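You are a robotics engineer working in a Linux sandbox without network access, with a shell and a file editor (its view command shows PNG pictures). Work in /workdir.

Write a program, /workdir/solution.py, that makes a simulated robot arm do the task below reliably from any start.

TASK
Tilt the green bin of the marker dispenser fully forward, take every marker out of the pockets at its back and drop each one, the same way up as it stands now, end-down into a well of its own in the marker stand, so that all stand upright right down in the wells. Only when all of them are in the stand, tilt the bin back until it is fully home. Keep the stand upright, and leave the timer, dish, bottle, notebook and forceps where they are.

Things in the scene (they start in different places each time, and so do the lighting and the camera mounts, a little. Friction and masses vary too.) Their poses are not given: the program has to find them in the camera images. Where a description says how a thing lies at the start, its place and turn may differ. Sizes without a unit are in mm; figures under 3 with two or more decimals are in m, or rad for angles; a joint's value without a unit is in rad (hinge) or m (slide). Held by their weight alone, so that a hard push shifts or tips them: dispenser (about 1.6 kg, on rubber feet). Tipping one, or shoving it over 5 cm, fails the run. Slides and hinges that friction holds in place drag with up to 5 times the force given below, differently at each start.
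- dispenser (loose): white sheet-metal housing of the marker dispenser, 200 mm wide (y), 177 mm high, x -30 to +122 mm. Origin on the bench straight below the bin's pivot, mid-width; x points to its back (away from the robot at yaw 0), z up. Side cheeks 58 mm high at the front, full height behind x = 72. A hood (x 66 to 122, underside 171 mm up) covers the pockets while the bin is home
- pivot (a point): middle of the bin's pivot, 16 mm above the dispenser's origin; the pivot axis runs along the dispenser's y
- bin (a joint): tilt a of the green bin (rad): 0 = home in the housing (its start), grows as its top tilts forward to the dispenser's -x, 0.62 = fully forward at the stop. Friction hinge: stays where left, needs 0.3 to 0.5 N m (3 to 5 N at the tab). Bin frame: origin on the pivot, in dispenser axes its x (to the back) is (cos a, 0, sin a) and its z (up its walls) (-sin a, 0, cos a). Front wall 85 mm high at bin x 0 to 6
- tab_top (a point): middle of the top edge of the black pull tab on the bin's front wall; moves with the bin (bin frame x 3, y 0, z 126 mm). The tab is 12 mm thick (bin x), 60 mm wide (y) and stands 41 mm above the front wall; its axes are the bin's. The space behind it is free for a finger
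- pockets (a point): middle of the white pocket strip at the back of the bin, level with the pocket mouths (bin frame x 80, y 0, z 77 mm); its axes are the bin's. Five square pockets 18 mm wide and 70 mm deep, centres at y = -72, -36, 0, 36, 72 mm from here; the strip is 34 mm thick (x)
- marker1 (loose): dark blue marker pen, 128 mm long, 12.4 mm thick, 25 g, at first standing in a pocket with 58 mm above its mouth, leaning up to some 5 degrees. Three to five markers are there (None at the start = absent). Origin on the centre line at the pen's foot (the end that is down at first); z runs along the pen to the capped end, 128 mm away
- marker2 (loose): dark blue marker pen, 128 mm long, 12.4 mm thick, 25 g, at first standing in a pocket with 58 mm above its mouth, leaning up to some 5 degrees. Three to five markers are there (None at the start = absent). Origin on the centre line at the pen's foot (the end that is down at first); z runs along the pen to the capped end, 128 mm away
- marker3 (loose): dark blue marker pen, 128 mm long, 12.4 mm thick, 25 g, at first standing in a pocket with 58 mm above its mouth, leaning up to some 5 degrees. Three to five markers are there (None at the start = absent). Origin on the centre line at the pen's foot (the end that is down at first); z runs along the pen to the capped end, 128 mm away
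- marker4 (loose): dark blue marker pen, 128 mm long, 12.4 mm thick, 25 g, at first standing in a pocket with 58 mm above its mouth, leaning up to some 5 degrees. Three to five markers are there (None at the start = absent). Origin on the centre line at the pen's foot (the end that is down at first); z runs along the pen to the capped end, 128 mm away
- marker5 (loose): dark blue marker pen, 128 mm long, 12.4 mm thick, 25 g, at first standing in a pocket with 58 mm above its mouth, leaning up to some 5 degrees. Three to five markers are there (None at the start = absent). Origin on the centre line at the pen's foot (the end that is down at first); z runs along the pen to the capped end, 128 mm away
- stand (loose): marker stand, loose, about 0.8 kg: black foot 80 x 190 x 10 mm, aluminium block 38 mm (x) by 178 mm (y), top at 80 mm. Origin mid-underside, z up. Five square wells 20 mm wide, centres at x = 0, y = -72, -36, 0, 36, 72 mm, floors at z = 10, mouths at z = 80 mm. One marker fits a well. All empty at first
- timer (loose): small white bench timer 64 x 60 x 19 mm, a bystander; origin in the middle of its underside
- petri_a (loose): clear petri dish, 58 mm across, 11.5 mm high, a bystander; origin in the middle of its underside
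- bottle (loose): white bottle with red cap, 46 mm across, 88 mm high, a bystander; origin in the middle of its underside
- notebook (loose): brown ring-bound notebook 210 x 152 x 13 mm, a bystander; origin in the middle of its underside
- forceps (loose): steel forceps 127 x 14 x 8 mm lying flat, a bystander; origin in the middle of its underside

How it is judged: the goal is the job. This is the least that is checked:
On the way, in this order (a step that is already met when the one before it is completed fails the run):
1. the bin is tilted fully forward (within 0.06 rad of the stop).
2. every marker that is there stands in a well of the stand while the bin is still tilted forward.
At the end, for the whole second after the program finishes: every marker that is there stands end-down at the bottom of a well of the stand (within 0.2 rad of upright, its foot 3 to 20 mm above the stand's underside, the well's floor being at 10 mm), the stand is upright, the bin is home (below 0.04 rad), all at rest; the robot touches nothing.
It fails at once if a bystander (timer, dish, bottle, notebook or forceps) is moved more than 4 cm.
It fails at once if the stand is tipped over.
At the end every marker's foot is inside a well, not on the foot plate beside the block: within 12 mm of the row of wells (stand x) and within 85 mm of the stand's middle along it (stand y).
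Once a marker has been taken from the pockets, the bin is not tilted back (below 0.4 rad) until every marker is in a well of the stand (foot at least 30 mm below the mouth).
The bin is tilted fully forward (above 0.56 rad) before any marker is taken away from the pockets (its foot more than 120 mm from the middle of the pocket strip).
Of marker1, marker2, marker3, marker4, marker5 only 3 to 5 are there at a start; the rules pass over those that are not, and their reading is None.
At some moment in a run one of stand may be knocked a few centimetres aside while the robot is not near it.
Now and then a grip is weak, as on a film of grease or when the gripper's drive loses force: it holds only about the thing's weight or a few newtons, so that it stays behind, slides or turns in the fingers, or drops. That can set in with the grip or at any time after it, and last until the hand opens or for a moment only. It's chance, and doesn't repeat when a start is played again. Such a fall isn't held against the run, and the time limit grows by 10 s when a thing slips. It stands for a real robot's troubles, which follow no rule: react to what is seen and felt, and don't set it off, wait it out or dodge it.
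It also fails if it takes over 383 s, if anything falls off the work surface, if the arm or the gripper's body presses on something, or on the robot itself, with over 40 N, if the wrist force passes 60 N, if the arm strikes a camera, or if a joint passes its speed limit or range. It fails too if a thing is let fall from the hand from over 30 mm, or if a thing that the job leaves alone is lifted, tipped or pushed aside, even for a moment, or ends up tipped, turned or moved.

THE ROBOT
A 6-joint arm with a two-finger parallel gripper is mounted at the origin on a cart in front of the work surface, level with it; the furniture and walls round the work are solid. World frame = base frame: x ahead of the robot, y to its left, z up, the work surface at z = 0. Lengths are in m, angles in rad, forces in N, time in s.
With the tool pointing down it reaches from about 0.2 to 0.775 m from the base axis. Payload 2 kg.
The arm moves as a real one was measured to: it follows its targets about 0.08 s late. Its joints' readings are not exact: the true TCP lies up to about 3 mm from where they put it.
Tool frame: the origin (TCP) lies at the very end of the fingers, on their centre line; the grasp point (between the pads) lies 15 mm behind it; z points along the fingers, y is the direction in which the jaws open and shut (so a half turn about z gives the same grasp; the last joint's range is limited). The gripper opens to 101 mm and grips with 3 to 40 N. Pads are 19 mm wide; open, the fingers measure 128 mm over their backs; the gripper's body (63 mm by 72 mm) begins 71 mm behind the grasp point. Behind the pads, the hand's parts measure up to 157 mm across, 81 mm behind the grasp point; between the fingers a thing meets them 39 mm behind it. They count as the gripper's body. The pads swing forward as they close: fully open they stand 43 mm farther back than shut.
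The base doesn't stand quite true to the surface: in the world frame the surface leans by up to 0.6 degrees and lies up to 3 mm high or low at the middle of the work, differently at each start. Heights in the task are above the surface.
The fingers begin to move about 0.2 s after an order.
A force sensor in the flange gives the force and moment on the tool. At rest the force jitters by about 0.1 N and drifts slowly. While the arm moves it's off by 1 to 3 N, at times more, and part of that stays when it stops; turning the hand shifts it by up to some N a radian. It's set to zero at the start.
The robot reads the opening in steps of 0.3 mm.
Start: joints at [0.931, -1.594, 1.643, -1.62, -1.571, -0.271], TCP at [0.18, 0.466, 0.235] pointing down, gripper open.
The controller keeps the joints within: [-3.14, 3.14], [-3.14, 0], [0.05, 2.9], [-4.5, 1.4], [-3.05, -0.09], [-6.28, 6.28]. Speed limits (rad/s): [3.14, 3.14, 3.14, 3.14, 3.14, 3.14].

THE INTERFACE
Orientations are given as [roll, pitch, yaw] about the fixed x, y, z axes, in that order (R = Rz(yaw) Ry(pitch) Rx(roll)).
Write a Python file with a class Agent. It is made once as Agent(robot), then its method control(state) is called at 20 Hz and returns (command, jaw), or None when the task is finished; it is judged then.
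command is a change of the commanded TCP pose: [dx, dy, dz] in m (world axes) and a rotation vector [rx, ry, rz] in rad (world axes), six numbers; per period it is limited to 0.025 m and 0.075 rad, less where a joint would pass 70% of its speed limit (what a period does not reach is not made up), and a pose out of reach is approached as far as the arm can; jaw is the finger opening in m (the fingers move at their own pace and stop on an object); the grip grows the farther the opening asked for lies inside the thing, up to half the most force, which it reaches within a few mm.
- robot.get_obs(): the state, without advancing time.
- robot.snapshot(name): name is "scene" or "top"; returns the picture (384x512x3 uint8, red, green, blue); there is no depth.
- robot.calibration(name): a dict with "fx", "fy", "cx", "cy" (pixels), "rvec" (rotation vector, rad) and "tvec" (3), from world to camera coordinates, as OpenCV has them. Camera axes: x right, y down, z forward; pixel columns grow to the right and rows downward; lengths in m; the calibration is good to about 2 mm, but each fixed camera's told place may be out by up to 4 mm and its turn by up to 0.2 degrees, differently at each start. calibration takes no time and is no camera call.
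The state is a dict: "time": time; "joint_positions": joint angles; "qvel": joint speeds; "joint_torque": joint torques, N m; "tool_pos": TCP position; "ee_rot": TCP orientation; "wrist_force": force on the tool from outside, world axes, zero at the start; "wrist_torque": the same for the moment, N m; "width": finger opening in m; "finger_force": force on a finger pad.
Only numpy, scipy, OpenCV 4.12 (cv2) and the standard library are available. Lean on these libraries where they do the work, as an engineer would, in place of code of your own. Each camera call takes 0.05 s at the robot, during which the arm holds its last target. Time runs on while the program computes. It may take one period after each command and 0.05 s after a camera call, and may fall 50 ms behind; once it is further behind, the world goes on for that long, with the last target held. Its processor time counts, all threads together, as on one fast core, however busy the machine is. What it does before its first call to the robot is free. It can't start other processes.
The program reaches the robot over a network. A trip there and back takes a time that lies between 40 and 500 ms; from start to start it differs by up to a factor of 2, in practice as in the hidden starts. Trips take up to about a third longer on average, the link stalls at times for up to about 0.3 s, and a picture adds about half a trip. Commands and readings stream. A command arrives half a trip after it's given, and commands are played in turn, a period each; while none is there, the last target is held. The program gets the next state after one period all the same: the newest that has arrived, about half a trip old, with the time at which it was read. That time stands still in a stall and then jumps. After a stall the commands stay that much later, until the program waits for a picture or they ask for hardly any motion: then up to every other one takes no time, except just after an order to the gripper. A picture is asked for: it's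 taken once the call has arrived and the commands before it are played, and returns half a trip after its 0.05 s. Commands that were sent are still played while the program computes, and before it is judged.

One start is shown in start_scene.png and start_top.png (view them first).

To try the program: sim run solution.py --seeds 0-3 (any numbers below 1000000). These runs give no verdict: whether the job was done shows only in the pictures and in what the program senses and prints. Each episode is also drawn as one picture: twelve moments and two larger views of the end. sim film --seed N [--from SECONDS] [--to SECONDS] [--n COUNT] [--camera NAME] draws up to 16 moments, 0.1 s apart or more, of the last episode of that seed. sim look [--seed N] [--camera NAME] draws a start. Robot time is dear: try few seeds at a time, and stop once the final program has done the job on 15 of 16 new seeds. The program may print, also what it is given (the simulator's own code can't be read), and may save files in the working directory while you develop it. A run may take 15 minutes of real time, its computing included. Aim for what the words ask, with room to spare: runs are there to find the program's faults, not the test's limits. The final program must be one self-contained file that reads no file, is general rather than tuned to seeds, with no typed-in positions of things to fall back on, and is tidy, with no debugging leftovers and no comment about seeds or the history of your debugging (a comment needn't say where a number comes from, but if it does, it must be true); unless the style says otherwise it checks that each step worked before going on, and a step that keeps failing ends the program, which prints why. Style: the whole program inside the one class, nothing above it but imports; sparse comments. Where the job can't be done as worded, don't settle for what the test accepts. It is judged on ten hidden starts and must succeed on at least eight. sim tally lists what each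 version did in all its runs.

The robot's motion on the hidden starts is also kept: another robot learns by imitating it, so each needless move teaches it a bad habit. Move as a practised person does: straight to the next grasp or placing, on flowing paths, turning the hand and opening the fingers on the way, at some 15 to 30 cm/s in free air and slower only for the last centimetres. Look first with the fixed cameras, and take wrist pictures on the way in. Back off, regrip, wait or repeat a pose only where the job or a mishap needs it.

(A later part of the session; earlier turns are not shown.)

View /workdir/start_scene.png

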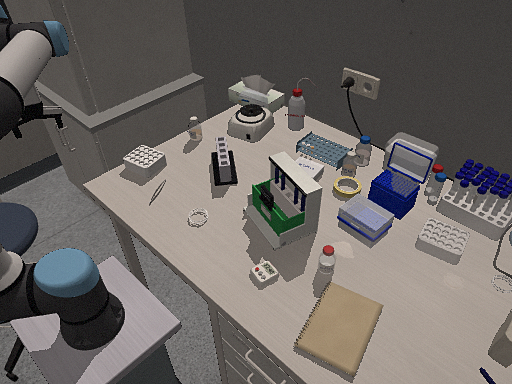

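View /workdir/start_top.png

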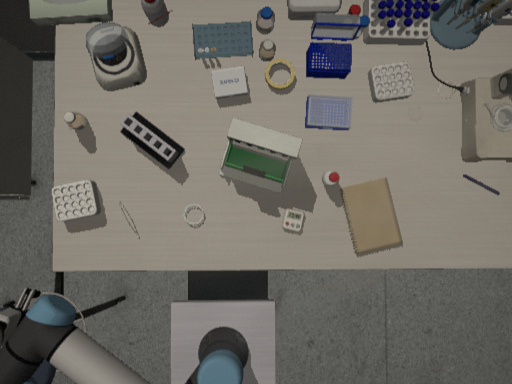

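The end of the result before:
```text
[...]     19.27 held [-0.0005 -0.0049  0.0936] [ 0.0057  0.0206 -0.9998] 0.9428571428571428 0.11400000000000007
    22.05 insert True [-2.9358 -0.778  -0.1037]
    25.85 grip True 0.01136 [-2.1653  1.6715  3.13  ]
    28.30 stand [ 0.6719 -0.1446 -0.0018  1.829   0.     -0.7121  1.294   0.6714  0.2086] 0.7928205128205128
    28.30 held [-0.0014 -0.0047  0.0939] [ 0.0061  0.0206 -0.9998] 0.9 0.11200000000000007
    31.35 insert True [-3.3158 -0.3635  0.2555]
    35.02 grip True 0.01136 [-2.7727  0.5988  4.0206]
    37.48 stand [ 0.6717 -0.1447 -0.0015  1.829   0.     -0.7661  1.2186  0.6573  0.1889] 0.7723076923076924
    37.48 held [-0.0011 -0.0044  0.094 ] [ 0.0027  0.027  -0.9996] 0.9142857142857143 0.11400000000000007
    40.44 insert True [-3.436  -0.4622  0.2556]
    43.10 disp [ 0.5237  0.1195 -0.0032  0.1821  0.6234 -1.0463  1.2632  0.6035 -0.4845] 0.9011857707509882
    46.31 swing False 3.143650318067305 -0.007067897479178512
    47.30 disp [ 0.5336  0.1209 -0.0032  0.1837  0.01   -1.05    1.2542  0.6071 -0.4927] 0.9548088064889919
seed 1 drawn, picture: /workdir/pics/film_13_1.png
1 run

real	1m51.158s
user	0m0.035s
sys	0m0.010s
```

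View /workdir/pics/film_13_1.png

```bash
cd /workdir; cat > tr.py <<'E'
import pickle,sys,numpy as np
from scipy.spatial.transform import Rotation as Ro
np.set_printoptions(precision=1,suppress=True,linewidth=200)
d=pickle.load(open(f'data/r{sys.argv[1]}.pkl','rb'))
for a,b in zip(sys.argv[2::2],sys.argv[3::2]):
  for st,pos,q,jaw,ct in d['trace']:
    if float(a)<=st['time']<=float(b):
        r=Ro.from_euler('xyz',st['ee_rot'])
        print('%.2f'%st['time'],st['tool_pos']*1e3,(pos-st['tool_pos'])*1e3,'%.3f'%(Ro.from_quat(q)*r.inv()).magnitude(),'Fw',st['wrist_force'],'Ft',r.inv().apply(st['wrist_force']),'w%.1f f%.1f j%.0f'%(st['width']*1e3,st['finger_force'],jaw*1e3),'%.2f'%ct if ct>.02 else '')
  print()
E
python3 tr.py 06823 2.5 8.6 44 47
cat > pv.py <<'E'
import pickle,sys,numpy as np,cv2
d=pickle.load(open(f'data/r{sys.argv[1]}.pkl','rb'));P=d['pics'];rows=[]
S=float(sys.argv[2]);h=int(440/S)
for i in map(int,sys.argv[3:]):
    row=[]
    for p in P[2*i:2*i+2]:
        k=d['cal'][p['name']];u=cv2.projectPoints((p['pos']-[0,0,.05])[None],k['rvec'],k['tvec'],np.array([[k['fx'],0,k['cx']],[0,k['fy'],k['cy']],[0,0,1]]),None)[0].ravel()
        z=cv2.getRectSubPix(p['im'],(2*h+1,2*h+1),tuple(map(float,u.round())))
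        row.append(cv2.convertScaleAbs(cv2.resize(z[...,::-1],(880,880),interpolation=cv2.INTER_CUBIC),alpha=1.3))
    rows.append(np.hstack(row))
cv2.imwrite('z1.png',np.vstack(rows))
E
python3 pv.py 06823 7 1 4
```

View /workdir/z1.png

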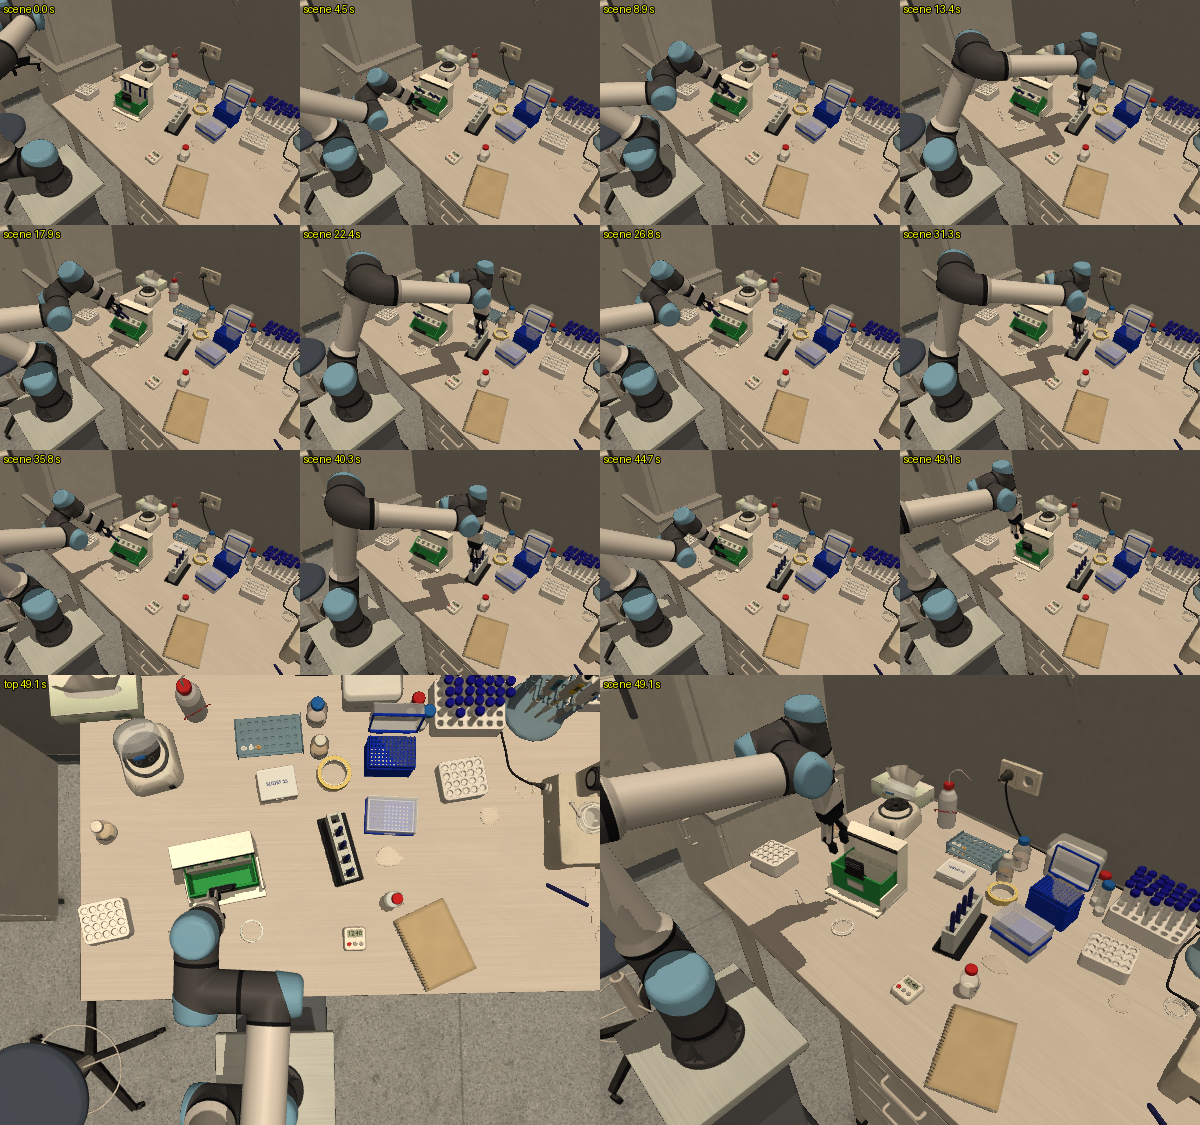

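```text
2.52 [473.4 156.3 224.3] [ 43.2 -37.2 -24.6] 0.062 Fw [0.2 2.9 1.6] Ft [ 2.8  0.8 -1.4] w32.1 f0.0 j32 
2.59 [486.  143.1 223.3] [ 34.9 -24.2 -35.8] 0.042 Fw [0.9 3.  0.7] Ft [ 2.9  1.4 -0.5] w32.1 f0.0 j32 
2.62 [492.1 137.  222.3] [ 32.4 -17.6 -46.9] 0.033 Fw [1.  2.  2.5] Ft [ 1.9  1.6 -2.2] w32.1 f0.0 j32 
2.68 [501.9 128.2 218.3] [ 25.3  -8.2 -53.9] 0.018 Fw [1.3 0.2 2.6] Ft [ 0.   1.6 -2.3] w32.1 f0.0 j32 
2.73 [509.  122.9 211.9] [ 20.   -2.7 -56.7] 0.010 Fw [0.8 0.5 2.6] Ft [ 0.4  1.3 -2.5] w32.1 f0.0 j32 
2.78 [514.9 120.1 202.8] [ 14.9   0.3 -55.1] 0.005 Fw [1.3 1.7 3.3] Ft [ 1.4  2.  -3. ] w32.1 f0.0 j32 
2.84 [520.3 119.1 189.6] [  9.8   1.4 -48.4] 0.002 Fw [1.6 1.1 1.3] Ft [ 0.8  2.  -1.1] w32.1 f0.0 j32 
2.88 [523.3 119.3 179.6] [  6.7   1.2 -44.3] 0.001 Fw [0.4 2.2 0.8] Ft [ 2.1  0.9 -0.7] w32.1 f0.0 j32 
2.93 [526.1 119.6 168.3] [  3.4   0.7 -38.3] 0.001 Fw [0.5 1.9 1.2] Ft [ 1.8  1.1 -1.1] w32.1 f0.0 j32 
2.98 [528.  120.  158.5] [  0.4   0.1 -32.8] 0.001 Fw [ 0.6  1.9 -0.3] Ft [1.8 0.9 0.4] w32.1 f0.0 j32 
3.03 [529.2 120.3 150.3] [ -2.9  -0.5 -27.4] 0.003 Fw [2.  1.9 0.1] Ft [1.5 2.3 0.3] w32.1 f0.0 j32 
3.08 [529.7 120.4 143.4] [ -6.4  -1.2 -22. ] 0.009 Fw [ 0.8  1.7 -0.2] Ft [1.5 1.1 0.3] w32.1 f0.0 j32 
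3.13 [529.8 120.4 137.2] [-10.1  -1.9 -16.6] 0.021 Fw [0.6 2.1 1.3] Ft [ 1.9  1.1 -1.1] w32.1 f0.0 j32 
3.17 [529.6 120.3 132.7] [-13.7  -2.5 -12.5] 0.040 Fw [1.6 1.5 0.5] Ft [ 1.2  1.9 -0.3] w32.1 f0.0 j32 
3.23 [528.5 120.1 127.3] [-16.5  -3.   -7.6] 0.064 Fw [ 2.1  2.2 -0.6] Ft [1.8 2.3 0.9] w32.1 f0.0 j32 
3.28 [526.7 119.8 124. ] [-18.6  -3.4  -4.9] 0.089 Fw [ 2.1  2.4 -0. ] Ft [2.  2.4 0.4] w32.1 f0.0 j32 
3.33 [524.1 119.3 121.9] [-19.8  -3.6  -3.6] 0.112 Fw [ 1.2  2.2 -0.3] Ft [1.9 1.5 0.6] w32.1 f0.0 j32 
3.38 [520.9 118.7 120.9] [-20.5  -3.7  -3.5] 0.129 Fw [1.8 1.3 0.4] Ft [ 0.9  2.  -0.1] w32.1 f0.0 j32 
3.43 [517.8 118.1 120.6] [-21.1  -3.8  -4.3] 0.139 Fw [8.3 3.2 1. ] Ft [1.6 8.8 0.7] w32.1 f3.0 j32 
3.49 [513.6 117.3 120.3] [-20.7  -3.7  -5.2] 0.140 Fw [7.6 2.8 1.5] Ft [1.4 8.1 0.2] w32.1 f3.2 j32 
3.53 [510.5 116.7 120. ] [-21.2  -3.8  -6.2] 0.146 Fw [5.6 3.4 3.9] Ft [ 2.3  6.8 -2.3] w32.1 f3.3 j32 
3.58 [507.3 116.1 119.6] [-21.7  -3.9  -7.3] 0.151 Fw [6.6 3.3 5.6] Ft [ 2.   8.3 -3.6] w32.1 f3.4 j32 
3.63 [503.  115.3 118.8] [-21.   -3.7  -8.2] 0.146 Fw [6.3 3.2 7.3] Ft [ 2.   8.6 -5. ] w32.1 f3.6 j32 
3.68 [499.3 114.6 118. ] [-20.8  -3.7  -9.2] 0.145 Fw [5.1 3.6 9.1] Ft [ 2.6  8.2 -6.8] w32.1 f3.7 j32 
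3.73 [495.6 113.9 117. ] [-20.6  -3.6 -10.1] 0.145 Fw [5.3 3.5 9.6] Ft [ 2.5  8.8 -7. ] w32.1 f3.6 j32 
3.78 [491.8 113.2 115.7] [-20.1  -3.5 -10.7] 0.144 Fw [ 4.9  3.6 10.2] Ft [ 2.6  8.8 -7.4] w32.1 f3.5 j32 
3.83 [488.7 112.6 114.5] [-19.8  -3.5 -11.2] 0.145 Fw [4.4 2.6 9.1] Ft [ 1.8  8.  -6.5] w32.1 f3.4 j32 
3.87 [485.7 112.1 113.2] [-19.   -3.3 -11.4] 0.140 Fw [3.3 2.8 9.2] Ft [ 2.2  7.2 -6.8] w32.1 f3.4 j32 
3.93 [480.9 111.2 110.9] [-15.7  -2.7 -10.1] 0.116 Fw [2.3 2.7 8.4] Ft [ 2.3  6.2 -6.3] w32.1 f3.2 j32 
3.97 [478.5 110.7 109.6] [-14.3  -2.4  -9.6] 0.106 Fw [2.4 2.6 8. ] Ft [ 2.1  6.2 -5.8] w32.1 f3.2 j32 
4.03 [474.  109.9 107. ] [-10.5  -1.7  -7.6] 0.077 Fw [1.9 3.1 8.6] Ft [ 2.7  6.4 -6.3] w32.1 f3.0 j32 
4.08 [470.9 109.3 105.1] [-8.  -1.3 -6.1] 0.058 Fw [1.6 2.  8.5] Ft [ 1.7  6.  -6.3] w32.1 f2.9 j32 
4.13 [468.4 108.9 103.4] [-6.  -0.9 -4.9] 0.044 Fw [1.3 1.6 8.5] Ft [ 1.4  5.8 -6.4] w32.1 f2.8 j32 
4.18 [466.5 108.5 102.1] [-4.7 -0.7 -4.1] 0.034 Fw [0.9 1.4 8.3] Ft [ 1.2  5.5 -6.4] w32.1 f2.7 j32 
4.23 [465.3 108.3 101.2] [-4.  -0.6 -3.7] 0.029 Fw [1.1 1.4 8. ] Ft [ 1.1  5.6 -5.9] w32.1 f2.7 j32 
4.29 [464.4 108.2 100.6] [-3.7 -0.5 -3.5] 0.025 Fw [1.  2.4 8.7] Ft [ 2.2  6.  -6.4] w32.1 f2.6 j32 
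4.33 [464.  108.1 100.3] [-3.9 -0.5 -3.7] 0.027 Fw [0.8 2.2 8.5] Ft [ 2.   5.8 -6.4] w32.1 f2.6 j32 
4.38 [463.4 108.   99.8] [-3.9 -0.5 -3.7] 0.026 Fw [1.  2.1 8.7] Ft [ 1.9  6.  -6.4] w32.1 f2.6 j32 
4.44 [462.7 107.8  99.2] [-3.7 -0.5 -3.6] 0.024 Fw [0.9 1.6 8.7] Ft [ 1.4  5.9 -6.4] w32.1 f2.6 j32 
4.48 [462.2 107.8  98.8] [-3.8 -0.5 -3.7] 0.025 Fw [0.9 1.7 8.6] Ft [ 1.5  5.9 -6.3] w32.1 f2.6 j32 
4.53 [461.6 107.7  98.3] [-3.8 -0.5 -3.7] 0.025 Fw [1.  1.9 8.3] Ft [ 1.7  5.9 -6. ] w32.1 f2.6 j32 
4.59 [461.  107.5  97.7] [-3.7 -0.5 -3.6] 0.024 Fw [0.7 1.7 8.5] Ft [ 1.6  5.8 -6.3] w32.1 f2.6 j32 
4.63 [460.5 107.4  97.3] [-3.8 -0.5 -3.6] 0.025 Fw [1.3 1.9 8.5] Ft [ 1.6  6.3 -6. ] w32.1 f2.5 j32 
4.67 [460.  107.4  96.9] [-3.9 -0.5 -3.7] 0.026 Fw [0.7 1.5 8.3] Ft [ 1.3  5.6 -6.1] w32.1 f2.5 j32 
4.72 [459.4 107.3  96.5] [-3.8 -0.6 -3.7] 0.026 Fw [0.7 1.9 8.5] Ft [ 1.7  5.9 -6.2] w32.1 f2.5 j32 
4.78 [458.7 107.1  95.9] [-3.7 -0.5 -3.6] 0.025 Fw [0.7 1.9 8.3] Ft [ 1.8  5.8 -6. ] w32.1 f2.5 j32 
4.83 [458.3 107.1  95.6] [-3.8 -0.6 -3.8] 0.024 Fw [8.8 3.4 7.9] Ft [ 1.8 12.2 -0.7] w32.1 f5.4 j32 
4.88 [458.  107.   95.5] [-3.9 -0.5 -3.9] 0.021 Fw [ 7.9  3.  10.3] Ft [ 1.5 12.9 -3. ] w32.1 f6.0 j32 
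4.93 [457.7 106.9  95.4] [-3.4 -0.4 -3.7] 0.014 Fw [ 7.7  3.5 11.7] Ft [ 2.  13.7 -4.2] w32.1 f6.6 j32 
4.97 [457.3 106.8  95.1] [-2.6 -0.3 -2.9] 0.007 Fw [ 6.9  3.1 13.5] Ft [ 1.8 14.1 -6.1] w32.4 f6.7 j32 
5.03 [456.9 106.7  94.9] [-1.2  0.  -1.6] 0.006 Fw [ 6.3  3.5 15.2] Ft [ 2.3 14.8 -7.6] w32.4 f7.1 j32 
5.08 [456.4 106.6  94.6] [0.8 0.4 0.7] 0.022 Fw [ 5.2  4.2 16.9] Ft [ 3.2 15.2 -9.5] w32.4 f7.4 j32 
5.12 [456.2 106.6  94.4] [2.3 0.7 4.1] 0.037 Fw [ 5.   3.8 18.3] Ft [  2.8  15.9 -10.7] w32.4 f7.6 j32 
5.18 [456.  106.6  94.4] [2.7 0.7 8.8] 0.050 Fw [ 4.6  4.  18.4] Ft [  3.1  15.7 -11. ] w32.4 f7.5 j32 
5.22 [456.2 106.6  94.6] [ 1.3  0.5 14.8] 0.056 Fw [ 5.5  4.1 15.7] Ft [ 3.  14.7 -8.3] w32.4 f7.0 j32 
5.28 [456.8 106.7  95.1] [-1.7 -0.1 21.8] 0.052 Fw [7.3 3.5 7.9] Ft [ 2.1 11.1 -1.3] w32.4 f5.8 j32 
5.33 [457.4 106.8  95.9] [-4.7 -0.7 29.5] 0.045 Fw [1.3 2.3 6.8] Ft [ 2.   5.5 -4.3] w32.1 f1.7 j32 
5.38 [457.8 107.   97.3] [-5.9 -1.  36.9] 0.030 Fw [-1.2  1.2 -0.5] Ft [ 1.4 -1.1 -0.2] w32.1 f0.0 j32 
5.43 [458.3 107.2 101.7] [-5.4 -0.9 41. ] 0.017 Fw [-0.2  1.2 -0.3] Ft [ 1.2 -0.2  0.2] w32.1 f0.0 j32 
5.49 [457.3 107.  108.5] [-2.2 -0.4 41.6] 0.007 Fw [0.2 1.8 0.4] Ft [ 1.7  0.7 -0. ] w32.1 f0.0 j32 
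5.54 [455.4 106.6 115.7] [ 2.   0.4 39.9] 0.003 Fw [0.6 1.5 1.3] Ft [ 1.3  1.5 -0.5] w32.1 f0.0 j32 
5.59 [453.5 106.3 123.9] [ 5.4  1.  34.9] 0.001 Fw [-1.   2.4  0.5] Ft [ 2.5 -0.2 -0.7] w32.1 f0.0 j32 
5.62 [452.9 106.2 128.3] [ 6.6  1.2 32. ] 0.000 Fw [-1.9  2.   1. ] Ft [ 2.3 -0.7 -1.7] w32.1 f0.0 j32 
5.69 [453.4 106.3 141.2] [ 6.3  1.2 19.4] 0.001 Fw [-1.6  1.1  0.8] Ft [ 1.4 -0.7 -1.5] w32.1 f0.0 j32 
5.72 [454.5 106.4 146.4] [ 5.2  1.  14.2] 0.001 Fw [-1.4  1.9  1.6] Ft [ 2.1  0.1 -1.9] w32.1 f0.0 j32 
5.78 [456.9 106.8 153.6] [2.9 0.6 6.9] 0.001 Fw [-0.6  1.5  1.5] Ft [ 1.6  0.6 -1.4] w32.1 f0.0 j32 
5.83 [458.3 107.1 157.1] [ 1.7 -0.   3.6] 0.001 Fw [-0.9  1.5  1.9] Ft [ 1.7  0.6 -1.9] w32.1 f0.0 j32 0.26
6.35 [459.7 107.5 160.5] [ 1.5 -2.1  0.9] 0.001 Fw [-1.4  1.6  0.9] Ft [ 1.8 -0.4 -1.4] w32.1 f0.0 j32 
6.40 [459.7 107.5 160.5] [ 4.4 -6.2  2.7] 0.002 Fw [-1.5  1.7  1.2] Ft [ 1.9 -0.2 -1.7] w32.1 f0.0 j32 
6.45 [459.7 107.4 160.5] [  9.2 -12.8   5.6] 0.004 Fw [-1.5  1.8  1.1] Ft [ 2.  -0.3 -1.6] w32.1 f0.0 j32 
6.50 [459.8 107.3 160.6] [ 15.5 -21.7   9.5] 0.007 Fw [-1.3  1.7  1.1] Ft [ 1.9 -0.2 -1.4] w32.1 f0.0 j32 
6.55 [460.3 106.7 160.8] [ 22.4 -31.4  13.8] 0.010 Fw [-1.3  2.9  1.1] Ft [ 3.1  0.  -1.4] w32.1 f0.0 j32 
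6.60 [461.7 104.7 161.7] [ 28.5 -39.8  17.2] 0.012 Fw [-1.5  2.7  0.5] Ft [ 3.  -0.5 -1. ] w32.1 f0.0 j32 
6.63 [463.5 102.2 162.8] [ 33.7 -46.3  19.3] 0.014 Fw [-1.4  2.8  0.9] Ft [ 3.  -0.1 -1.3] w32.1 f0.0 j32 
6.70 [469.4  94.1 166.5] [ 34.1 -44.8  16.8] 0.014 Fw [-3.2  0.9  1.5] Ft [ 1.4 -1.6 -3. ] w32.1 f0.0 j32 
6.75 [475.7  85.5 170.3] [ 33.2 -39.9  11.6] 0.012 Fw [-0.6  1.7  1.7] Ft [ 1.8  0.8 -1.5] w32.1 f0.0 j32 
6.80 [481.6  77.1 173.9] [ 31.7 -32.8   4.5] 0.010 Fw [-2.   3.1 -0.4] Ft [ 3.4 -1.4 -0.5] w32.1 f0.0 j32 
6.85 [488.   68.3 177.6] [ 29.3 -23.9  -3.9] 0.008 Fw [-1.5  2.6  0.7] Ft [ 2.8 -0.4 -1.2] w32.1 f0.0 j32 
6.89 [493.8  60.8 180.4] [ 27.4 -15.7 -12. ] 0.005 Fw [-1.   0.3  1.6] Ft [ 0.5  0.2 -1.8] w32.1 f0.0 j32 
6.95 [501.4  52.1 182.6] [ 23.6  -6.3 -19.4] 0.002 Fw [-2.3  1.1  2.8] Ft [ 1.5  0.  -3.5] w32.1 f0.0 j32 
7.00 [507.1  47.3 182.1] [ 21.7  -0.8 -24. ] 0.001 Fw [-1.   0.4  2.5] Ft [ 0.5  0.8 -2.5] w32.1 f0.0 j32 
7.05 [511.9  45.  179.4] [ 20.3   2.1 -26. ] 0.001 Fw [-0.3  0.7  1.7] Ft [ 0.7  0.9 -1.4] w32.1 f0.0 j32 
7.09 [515.4  44.4 176. ] [ 19.6   3.3 -26.5] 0.001 Fw [-1.3  1.4  2.1] Ft [ 1.7  0.4 -2.3] w32.1 f0.0 j32 
7.15 [520.   44.7 170.3] [ 17.    3.3 -23.4] 0.001 Fw [-1.3  2.6  1.9] Ft [ 2.8  0.4 -2. ] w32.1 f0.0 j32 
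7.20 [523.7  45.4 165.1] [ 14.2   2.8 -19.6] 0.000 Fw [-1.9  1.5  1.4] Ft [ 1.8 -0.4 -2.1] w32.1 f0.0 j32 
7.24 [526.8  46.  160.8] [ 11.5   2.2 -15.8] 0.000 Fw [-1.4  1.1  0.8] Ft [ 1.3 -0.5 -1.4] w32.1 f0.0 j32 
7.31 [531.4  46.9 154.4] [ 7.   1.3 -9.5] 0.000 Fw [-1.6  1.2  2. ] Ft [ 1.4  0.1 -2.4] w32.1 f0.0 j32 
7.35 [533.8  47.4 151. ] [ 4.7  0.9 -6.1] 0.001 Fw [-1.7  0.8  1.4] Ft [ 1.1 -0.4 -2.1] w32.1 f0.0 j0 
7.40 [535.9  47.9 147.9] [ 2.5  0.4 -3. ] 0.001 Fw [-0.8  1.2  1.2] Ft [ 1.4  0.3 -1.3] w32.1 f0.0 j0 
7.45 [537.3  48.1 146. ] [ 1.2  0.2 -1.1] 0.001 Fw [-1.   1.7  1.5] Ft [ 1.9  0.3 -1.6] w32.1 f0.0 j0 
7.51 [538.   48.3 144.9] [ 0.4  0.  -0.1] 0.001 Fw [-1.5  1.4  1.9] Ft [ 1.6  0.1 -2.2] w32.1 f0.0 j0 
7.54 [538.2  48.3 144.8] [ 0.2 -0.   0.1] 0.001 Fw [-1.6  1.6  1.7] Ft [ 1.8 -0.  -2.1] w32.1 f0.0 j0 
7.60 [538.4  48.3 144.8] [ 0.1 -0.   0.1] 0.000 Fw [-1.3  1.7  1.9] Ft [ 1.9  0.3 -2.1] w32.1 f0.0 j0 
7.65 [538.4  48.3 144.8] [ 0.  -0.   0.1] 0.000 Fw [-1.3  1.5  1.8] Ft [ 1.7  0.3 -2. ] w32.1 f0.0 j0 
7.70 [538.4  48.3 144.8] [ 0. -0.  0.] 0.000 Fw [-1.1  1.4  1.8] Ft [ 1.6  0.4 -2. ] w31.5 f0.0 j0 
7.75 [538.4  48.3 144.8] [ 0. -0.  0.] 0.000 Fw [-1.2  1.3  2. ] Ft [ 1.5  0.5 -2.2] w25.8 f0.0 j0 
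7.80 [538.4  48.3 144.8] [ 0. -0.  0.] 0.000 Fw [-1.3  1.6  2.2] Ft [ 1.8  0.5 -2.3] w19.6 f0.0 j0 
7.85 [538.4  48.3 144.8] [ 0. -0.  0.] 0.000 Fw [-1.3  1.6  1.9] Ft [ 1.8  0.4 -2.1] w13.3 f0.1 j0 
7.90 [538.4  48.2 144.9] [-0.1  0.   0.1] 0.000 Fw [-2.8  1.2  3.3] Ft [ 1.7  0.  -4.2] w11.4 f18.5 j0 0.03
7.96 [538.4  48.2 144.9] [-0.6 -0.1  0.7] 0.000 Fw [-2.8  1.   2.9] Ft [ 1.5 -0.3 -3.8] w11.4 f18.5 j0 
8.00 [538.4  48.2 144.9] [-1.7 -0.3  2.3] 0.000 Fw [-2.7  1.3  3.3] Ft [ 1.8  0.1 -4.1] w11.4 f18.5 j0 
8.05 [538.4  48.2 144.9] [-3.5 -0.6  4.8] 0.000 Fw [-2.6  1.4  3.2] Ft [ 1.8  0.  -4. ] w11.4 f18.5 j0 
8.09 [538.4  48.2 144.9] [-6.1 -1.1  8.3] 0.000 Fw [-2.4  1.1  3.1] Ft [ 1.5  0.1 -3.8] w11.4 f18.5 j0 
8.16 [538.2  48.2 145. ] [-9.3 -1.7 12.8] 0.000 Fw [-0.5  1.7  1.3] Ft [ 1.8  0.6 -1.2] w11.4 f18.2 j0 
8.20 [537.8  48.2 145.5] [-13.1  -2.4  18.2] 0.000 Fw [-0.6  2.1  0.9] Ft [ 2.2  0.3 -0.8] w11.4 f18.2 j0 
8.25 [536.8  48.  146.7] [-17.3  -3.2  24. ] 0.001 Fw [-1.3  1.8  0.6] Ft [ 2.  -0.4 -1.1] w11.4 f18.2 j0 
8.30 [535.2  47.7 148.8] [-21.6  -4.   29.9] 0.001 Fw [-0.9  1.8  1.1] Ft [ 2.   0.2 -1.2] w11.4 f18.2 j0 
8.35 [532.8  47.3 152. ] [-25.5  -4.7  35.4] 0.001 Fw [-1.2  1.5  0.3] Ft [ 1.7 -0.5 -0.8] w11.4 f18.2 j0 
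8.39 [530.3  46.8 155.5] [-29.4  -5.5  40.7] 0.001 Fw [-0.4  1.6  0.4] Ft [ 1.6  0.2 -0.4] w11.4 f18.2 j0 
8.46 [525.   45.8 162.7] [-30.6  -5.7  42.3] 0.001 Fw [-0.4  1.6  0.3] Ft [ 1.7  0.1 -0.3] w11.4 f18.2 j0 
8.50 [520.9  45.1 168.3] [-33.   -6.1  45.6] 0.001 Fw [-0.1  1.7 -0. ] Ft [1.7 0.1 0.1] w11.4 f18.2 j0 
8.55 [515.4  44.  175.9] [-33.9  -6.2  46.7] 0.001 Fw [-0.9  2.3  0.8] Ft [ 2.4  0.1 -0.9] w11.4 f18.2 j0 
8.60 [509.4  42.9 184.4] [-34.3  -6.3  47.1] 0.001 Fw [-1.3  3.   0. ] Ft [ 3.2 -0.6 -0.4] w11.4 f18.2 j0 

44.01 [437.5 103.5 163.6] [ 13.8   2.6 -43.2] 0.001 Fw [-1.4  1.4  3.7] Ft [ 1.7  1.3 -3.7] w32.1 f0.0 j32 
44.06 [439.7 103.8 153.9] [ 15.1   2.9 -38.5] 0.001 Fw [-1.3  0.9  3.1] Ft [ 1.1  0.9 -3.2] w32.1 f0.0 j32 
44.11 [442.2 104.3 143.6] [ 16.    3.1 -32.4] 0.000 Fw [-1.3  1.3  2.2] Ft [ 1.6  0.4 -2.4] w32.1 f0.0 j32 
44.16 [444.9 104.9 134.3] [ 16.6   3.1 -26.4] 0.000 Fw [-0.7  0.9  1.3] Ft [ 1.   0.4 -1.4] w32.1 f0.0 j32 
44.21 [448.  105.5 126.7] [ 16.9   3.1 -20.5] 0.000 Fw [-1.6  1.3  1.4] Ft [ 1.6 -0.3 -2. ] w32.1 f0.0 j32 
44.26 [451.3 106.1 120.7] [ 16.9   3.1 -14.4] 0.005 Fw [-1.5  1.5  1.4] Ft [ 1.7 -0.2 -1.9] w32.1 f0.0 j32 
44.31 [454.7 106.7 115.7] [16.9  3.1 -8.2] 0.015 Fw [-1.3  1.9  1.4] Ft [ 2.1  0.  -1.7] w32.1 f0.0 j32 
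44.36 [458.1 107.4 111.4] [16.9  3.1 -2.1] 0.032 Fw [-1.   1.4  1.9] Ft [ 1.6  0.5 -2. ] w32.1 f0.0 j32 
44.41 [461.4 108.  108.3] [17.1  3.1  2.8] 0.054 Fw [-1.3  1.3  1.2] Ft [ 1.5 -0.2 -1.6] w32.1 f0.0 j32 
44.46 [464.6 108.6 106.5] [17.5  3.2  6.2] 0.079 Fw [-1.1  1.2  1.4] Ft [ 1.4  0.1 -1.6] w32.1 f0.0 j32 
44.50 [467.3 109.2 106.2] [18.4  3.3  8. ] 0.102 Fw [-1.2  1.9  0.6] Ft [ 2.1 -0.4 -1. ] w32.1 f0.0 j32 
44.56 [471.2 109.8 107.2] [18.2  3.3  8.4] 0.118 Fw [-1.   1.1  1.5] Ft [ 1.2  0.2 -1.7] w32.1 f0.0 j32 
44.60 [474.  110.3 108.5] [19.1  3.5  8.3] 0.132 Fw [-5.3  1.4  1.5] Ft [ 2.4 -3.3 -4. ] w32.1 f1.4 j32 
44.64 [476.9 110.8 109.8] [20.1  3.7  8.1] 0.142 Fw [-5.7  1.   2. ] Ft [ 2.  -3.5 -4.6] w32.1 f1.7 j32 
44.71 [481.5 111.7 112.1] [19.3  3.6  6.7] 0.140 Fw [-6.2  0.6  1.7] Ft [ 1.8 -4.2 -4.5] w32.1 f1.7 j32 
44.76 [484.9 112.3 113.6] [19.7  3.6  6. ] 0.142 Fw [-5.5  0.4  2. ] Ft [ 1.4 -3.6 -4.4] w32.1 f1.6 j32 
44.80 [488.  112.8 114.8] [20.5  3.8  5.4] 0.148 Fw [-4.3  0.3  3.5] Ft [ 1.1 -2.1 -5. ] w32.1 f1.6 j32 
44.86 [492.4 113.7 116.4] [20.   3.7  4.4] 0.144 Fw [-3.5 -0.4  2.6] Ft [ 0.2 -2.  -3.8] w32.1 f1.5 j32 
44.92 [496.8 114.5 117.7] [19.5  3.6  3.4] 0.139 Fw [-4.2  0.9  2.2] Ft [ 1.6 -2.7 -3.7] w32.1 f1.5 j32 
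44.95 [499.4 114.9 118.3] [20.8  3.9  2.9] 0.148 Fw [-3.7  0.5  2.4] Ft [ 1.1 -2.3 -3.6] w32.1 f1.4 j32 
45.01 [503.9 115.8 119.3] [19.8  3.7  2. ] 0.141 Fw [-3.3  0.7  2. ] Ft [ 1.3 -2.1 -3. ] w32.1 f1.4 j32 
45.05 [507.1 116.4 119.9] [19.6  3.6  1.4] 0.139 Fw [-2.8  0.9  2.5] Ft [ 1.4 -1.5 -3.2] w32.1 f1.4 j32 
45.11 [511.7 117.2 120.6] [17.3  3.2  0.7] 0.122 Fw [-3.6  1.   3.2] Ft [ 1.6 -2.2 -4.1] w32.1 f1.4 j32 
45.16 [515.6 117.9 121. ] [14.9  2.8  0.2] 0.105 Fw [-2.7  1.2  4.7] Ft [ 1.7 -0.9 -5.2] w32.1 f1.3 j32 
45.21 [519.4 118.6 121.3] [12.   2.3 -0.1] 0.085 Fw [-2.9  1.4  3.4] Ft [ 1.9 -1.6 -4. ] w32.1 f1.3 j32 
45.26 [523.  119.3 121.4] [ 9.2  1.7 -0.4] 0.066 Fw [-1.9  1.7  3.6] Ft [ 2.  -0.7 -3.9] w32.1 f1.2 j32 
45.30 [525.6 119.8 121.5] [ 7.3  1.4 -0.5] 0.053 Fw [-1.   2.1  2.8] Ft [ 2.2  0.  -2.9] w32.1 f1.2 j32 
45.36 [528.5 120.3 121.4] [ 5.2  1.  -0.5] 0.039 Fw [-1.   2.1  3.4] Ft [ 2.2  0.1 -3.5] w32.1 f1.1 j32 
45.41 [530.1 120.6 121.3] [ 4.3  0.8 -0.5] 0.032 Fw [-1.   1.6  3.4] Ft [ 1.8 -0.  -3.5] w32.1 f1.1 j32 
45.47 [531.4 120.9 121.1] [ 3.8  0.7 -0.5] 0.027 Fw [-1.5  1.5  3. ] Ft [ 1.7 -0.6 -3.2] w32.1 f1.0 j32 
45.51 [532.1 121.  121.1] [ 3.8  0.7 -0.5] 0.027 Fw [-1.9  1.2  2.7] Ft [ 1.5 -1.1 -2.9] w32.1 f1.0 j32 
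45.56 [532.8 121.1 121. ] [ 3.8  0.7 -0.5] 0.027 Fw [-1.2  0.9  3.4] Ft [ 1.1 -0.4 -3.5] w32.1 f1.0 j32 
45.59 [533.3 121.2 120.9] [ 4.1  0.8 -0.5] 0.029 Fw [-1.4  0.9  2.9] Ft [ 1.1 -0.7 -3.1] w32.1 f1.0 j32 
45.66 [534.1 121.4 120.8] [ 4.   0.8 -0.5] 0.027 Fw [-6.3  0.1  6.2] Ft [ 1.3 -5.1 -7.1] w32.1 f3.6 j32 
45.71 [534.6 121.4 120.7] [ 4.2  0.8 -0.4] 0.026 Fw [-6.5 -0.1  6.9] Ft [ 1.1 -5.2 -7.8] w32.1 f3.7 j32 
45.76 [535.4 121.6 120.6] [ 4.2  0.8 -0.5] 0.026 Fw [-6.6 -0.3  6.4] Ft [ 0.9 -5.5 -7.3] w32.1 f3.7 j32 
45.81 [536.1 121.7 120.5] [ 4.2  0.8 -0.5] 0.026 Fw [-6.8  0.1  6.7] Ft [ 1.3 -5.6 -7.6] w32.1 f3.7 j32 
45.85 [536.7 121.8 120.4] [ 4.3  0.8 -0.5] 0.027 Fw [-7.1  0.4  6.7] Ft [ 1.7 -5.9 -7.6] w32.1 f3.7 j32 
45.91 [537.5 122.  120.4] [ 4.2  0.8 -0.5] 0.026 Fw [-6.9  0.3  6.8] Ft [ 1.5 -5.8 -7.6] w32.1 f3.7 j32 
45.96 [538.3 122.1 120.3] [ 4.2  0.8 -0.5] 0.026 Fw [-6.8  0.5  7. ] Ft [ 1.7 -5.6 -7.8] w32.1 f3.7 j32 
45.99 [538.8 122.2 120.2] [ 4.4  0.8 -0.5] 0.027 Fw [-6.9  0.   7.2] Ft [ 1.3 -5.8 -8. ] w32.1 f3.8 j32 
46.06 [539.7 122.4 120.1] [ 4.   0.8 -0.5] 0.024 Fw [-7.   0.8  7.2] Ft [ 2.  -5.8 -7.9] w32.1 f3.8 j32 
46.11 [540.5 122.5 120. ] [ 3.6  0.7 -0.5] 0.022 Fw [-6.6  1.3  6.8] Ft [ 2.5 -5.5 -7.4] w32.1 f3.8 j32 
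46.16 [541.2 122.7 119.9] [ 3.1  0.6 -0.4] 0.018 Fw [-6.8  0.1  7.6] Ft [ 1.3 -5.8 -8.3] w32.1 f3.8 j32 
46.19 [541.7 122.8 119.9] [ 2.7  0.5 -0.4] 0.016 Fw [-7.  -0.1  6.8] Ft [ 1.2 -6.2 -7.5] w32.1 f3.8 j32 
46.26 [542.6 122.9 119.8] [ 1.8  0.4 -0.3] 0.009 Fw [-6.8  0.3  7.7] Ft [ 1.5 -5.8 -8.3] w32.1 f3.8 j32 
46.31 [543.2 123.  119.7] [ 1.1  0.2 -0.2] 0.005 Fw [-7.3  0.4  7.8] Ft [ 1.7 -6.3 -8.4] w32.1 f3.8 j32 
46.35 [543.5 123.1 119.7] [ 0.1  0.1 -0. ] 0.001 Fw [-6.5  0.2  8.6] Ft [ 1.3 -5.5 -9.2] w32.1 f4.0 j32 
46.41 [543.9 123.1 119.7] [-1.6 -0.3  0.4] 0.009 Fw [-7.   0.7  8.5] Ft [ 1.9 -6.  -9.1] w32.1 f4.0 j32 
46.46 [544.  123.2 119.7] [-4.1 -0.7  1.2] 0.021 Fw [-6.9  0.6  8.7] Ft [ 1.8 -5.9 -9.3] w32.1 f4.0 j32 
46.50 [544.  123.2 119.7] [-7.1 -1.3  2.9] 0.034 Fw [-7.   0.3  8.6] Ft [ 1.6 -6.1 -9.2] w32.1 f3.9 j32 
46.56 [543.9 123.1 119.7] [-9.9 -1.7  6.3] 0.045 Fw [-4.1  0.6  6.1] Ft [ 1.3 -3.4 -6.5] w32.1 f2.6 j32 
46.62 [543.4 123.  119.8] [-11.9  -2.1  11.8] 0.049 Fw [1.3 1.4 0.5] Ft [ 1.1  1.6 -0.4] w32.1 f0.0 j32 
46.66 [542.3 122.8 120.1] [-13.1  -2.4  19.2] 0.048 Fw [1.2 2.4 0.5] Ft [ 2.1  1.6 -0.3] w32.1 f0.0 j32 
46.71 [540.1 122.4 120.9] [-13.6  -2.5  27.8] 0.040 Fw [ 2.3  1.5 -0.7] Ft [1.1 2.4 0.9] w32.1 f0.0 j32 
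46.76 [537.3 122.  122.6] [-14.7  -2.7  36.4] 0.030 Fw [ 1.7  1.4 -0.5] Ft [1.1 1.9 0.7] w32.1 f0.0 j32 
46.81 [534.3 121.5 125.8] [-17.3  -3.2  44. ] 0.019 Fw [ 1.1  1.2 -1. ] Ft [1.  1.1 1.2] w32.1 f0.0 j32 
46.86 [531.6 121.  131. ] [-21.6  -4.1  49.8] 0.011 Fw [ 1.1  2.3 -1.2] Ft [2.  1.3 1.4] w32.1 f0.0 j32 
46.91 [529.2 120.5 138.3] [-26.6  -5.   53.1] 0.005 Fw [ 0.1  1.8 -0.8] Ft [1.7 0.3 0.8] w32.1 f0.0 j32 
46.96 [526.4 120.  147.2] [-30.3  -5.6  53.3] 0.002 Fw [0.2 3.3 0.5] Ft [ 3.2  0.8 -0.4] w32.1 f0.0 j32 
47.00 [523.4 119.4 155.5] [-32.   -5.9  51.6] 0.001 Fw [1.7 2.5 0.3] Ft [2.1 2.2 0. ] w32.1 f0.0 j32
```

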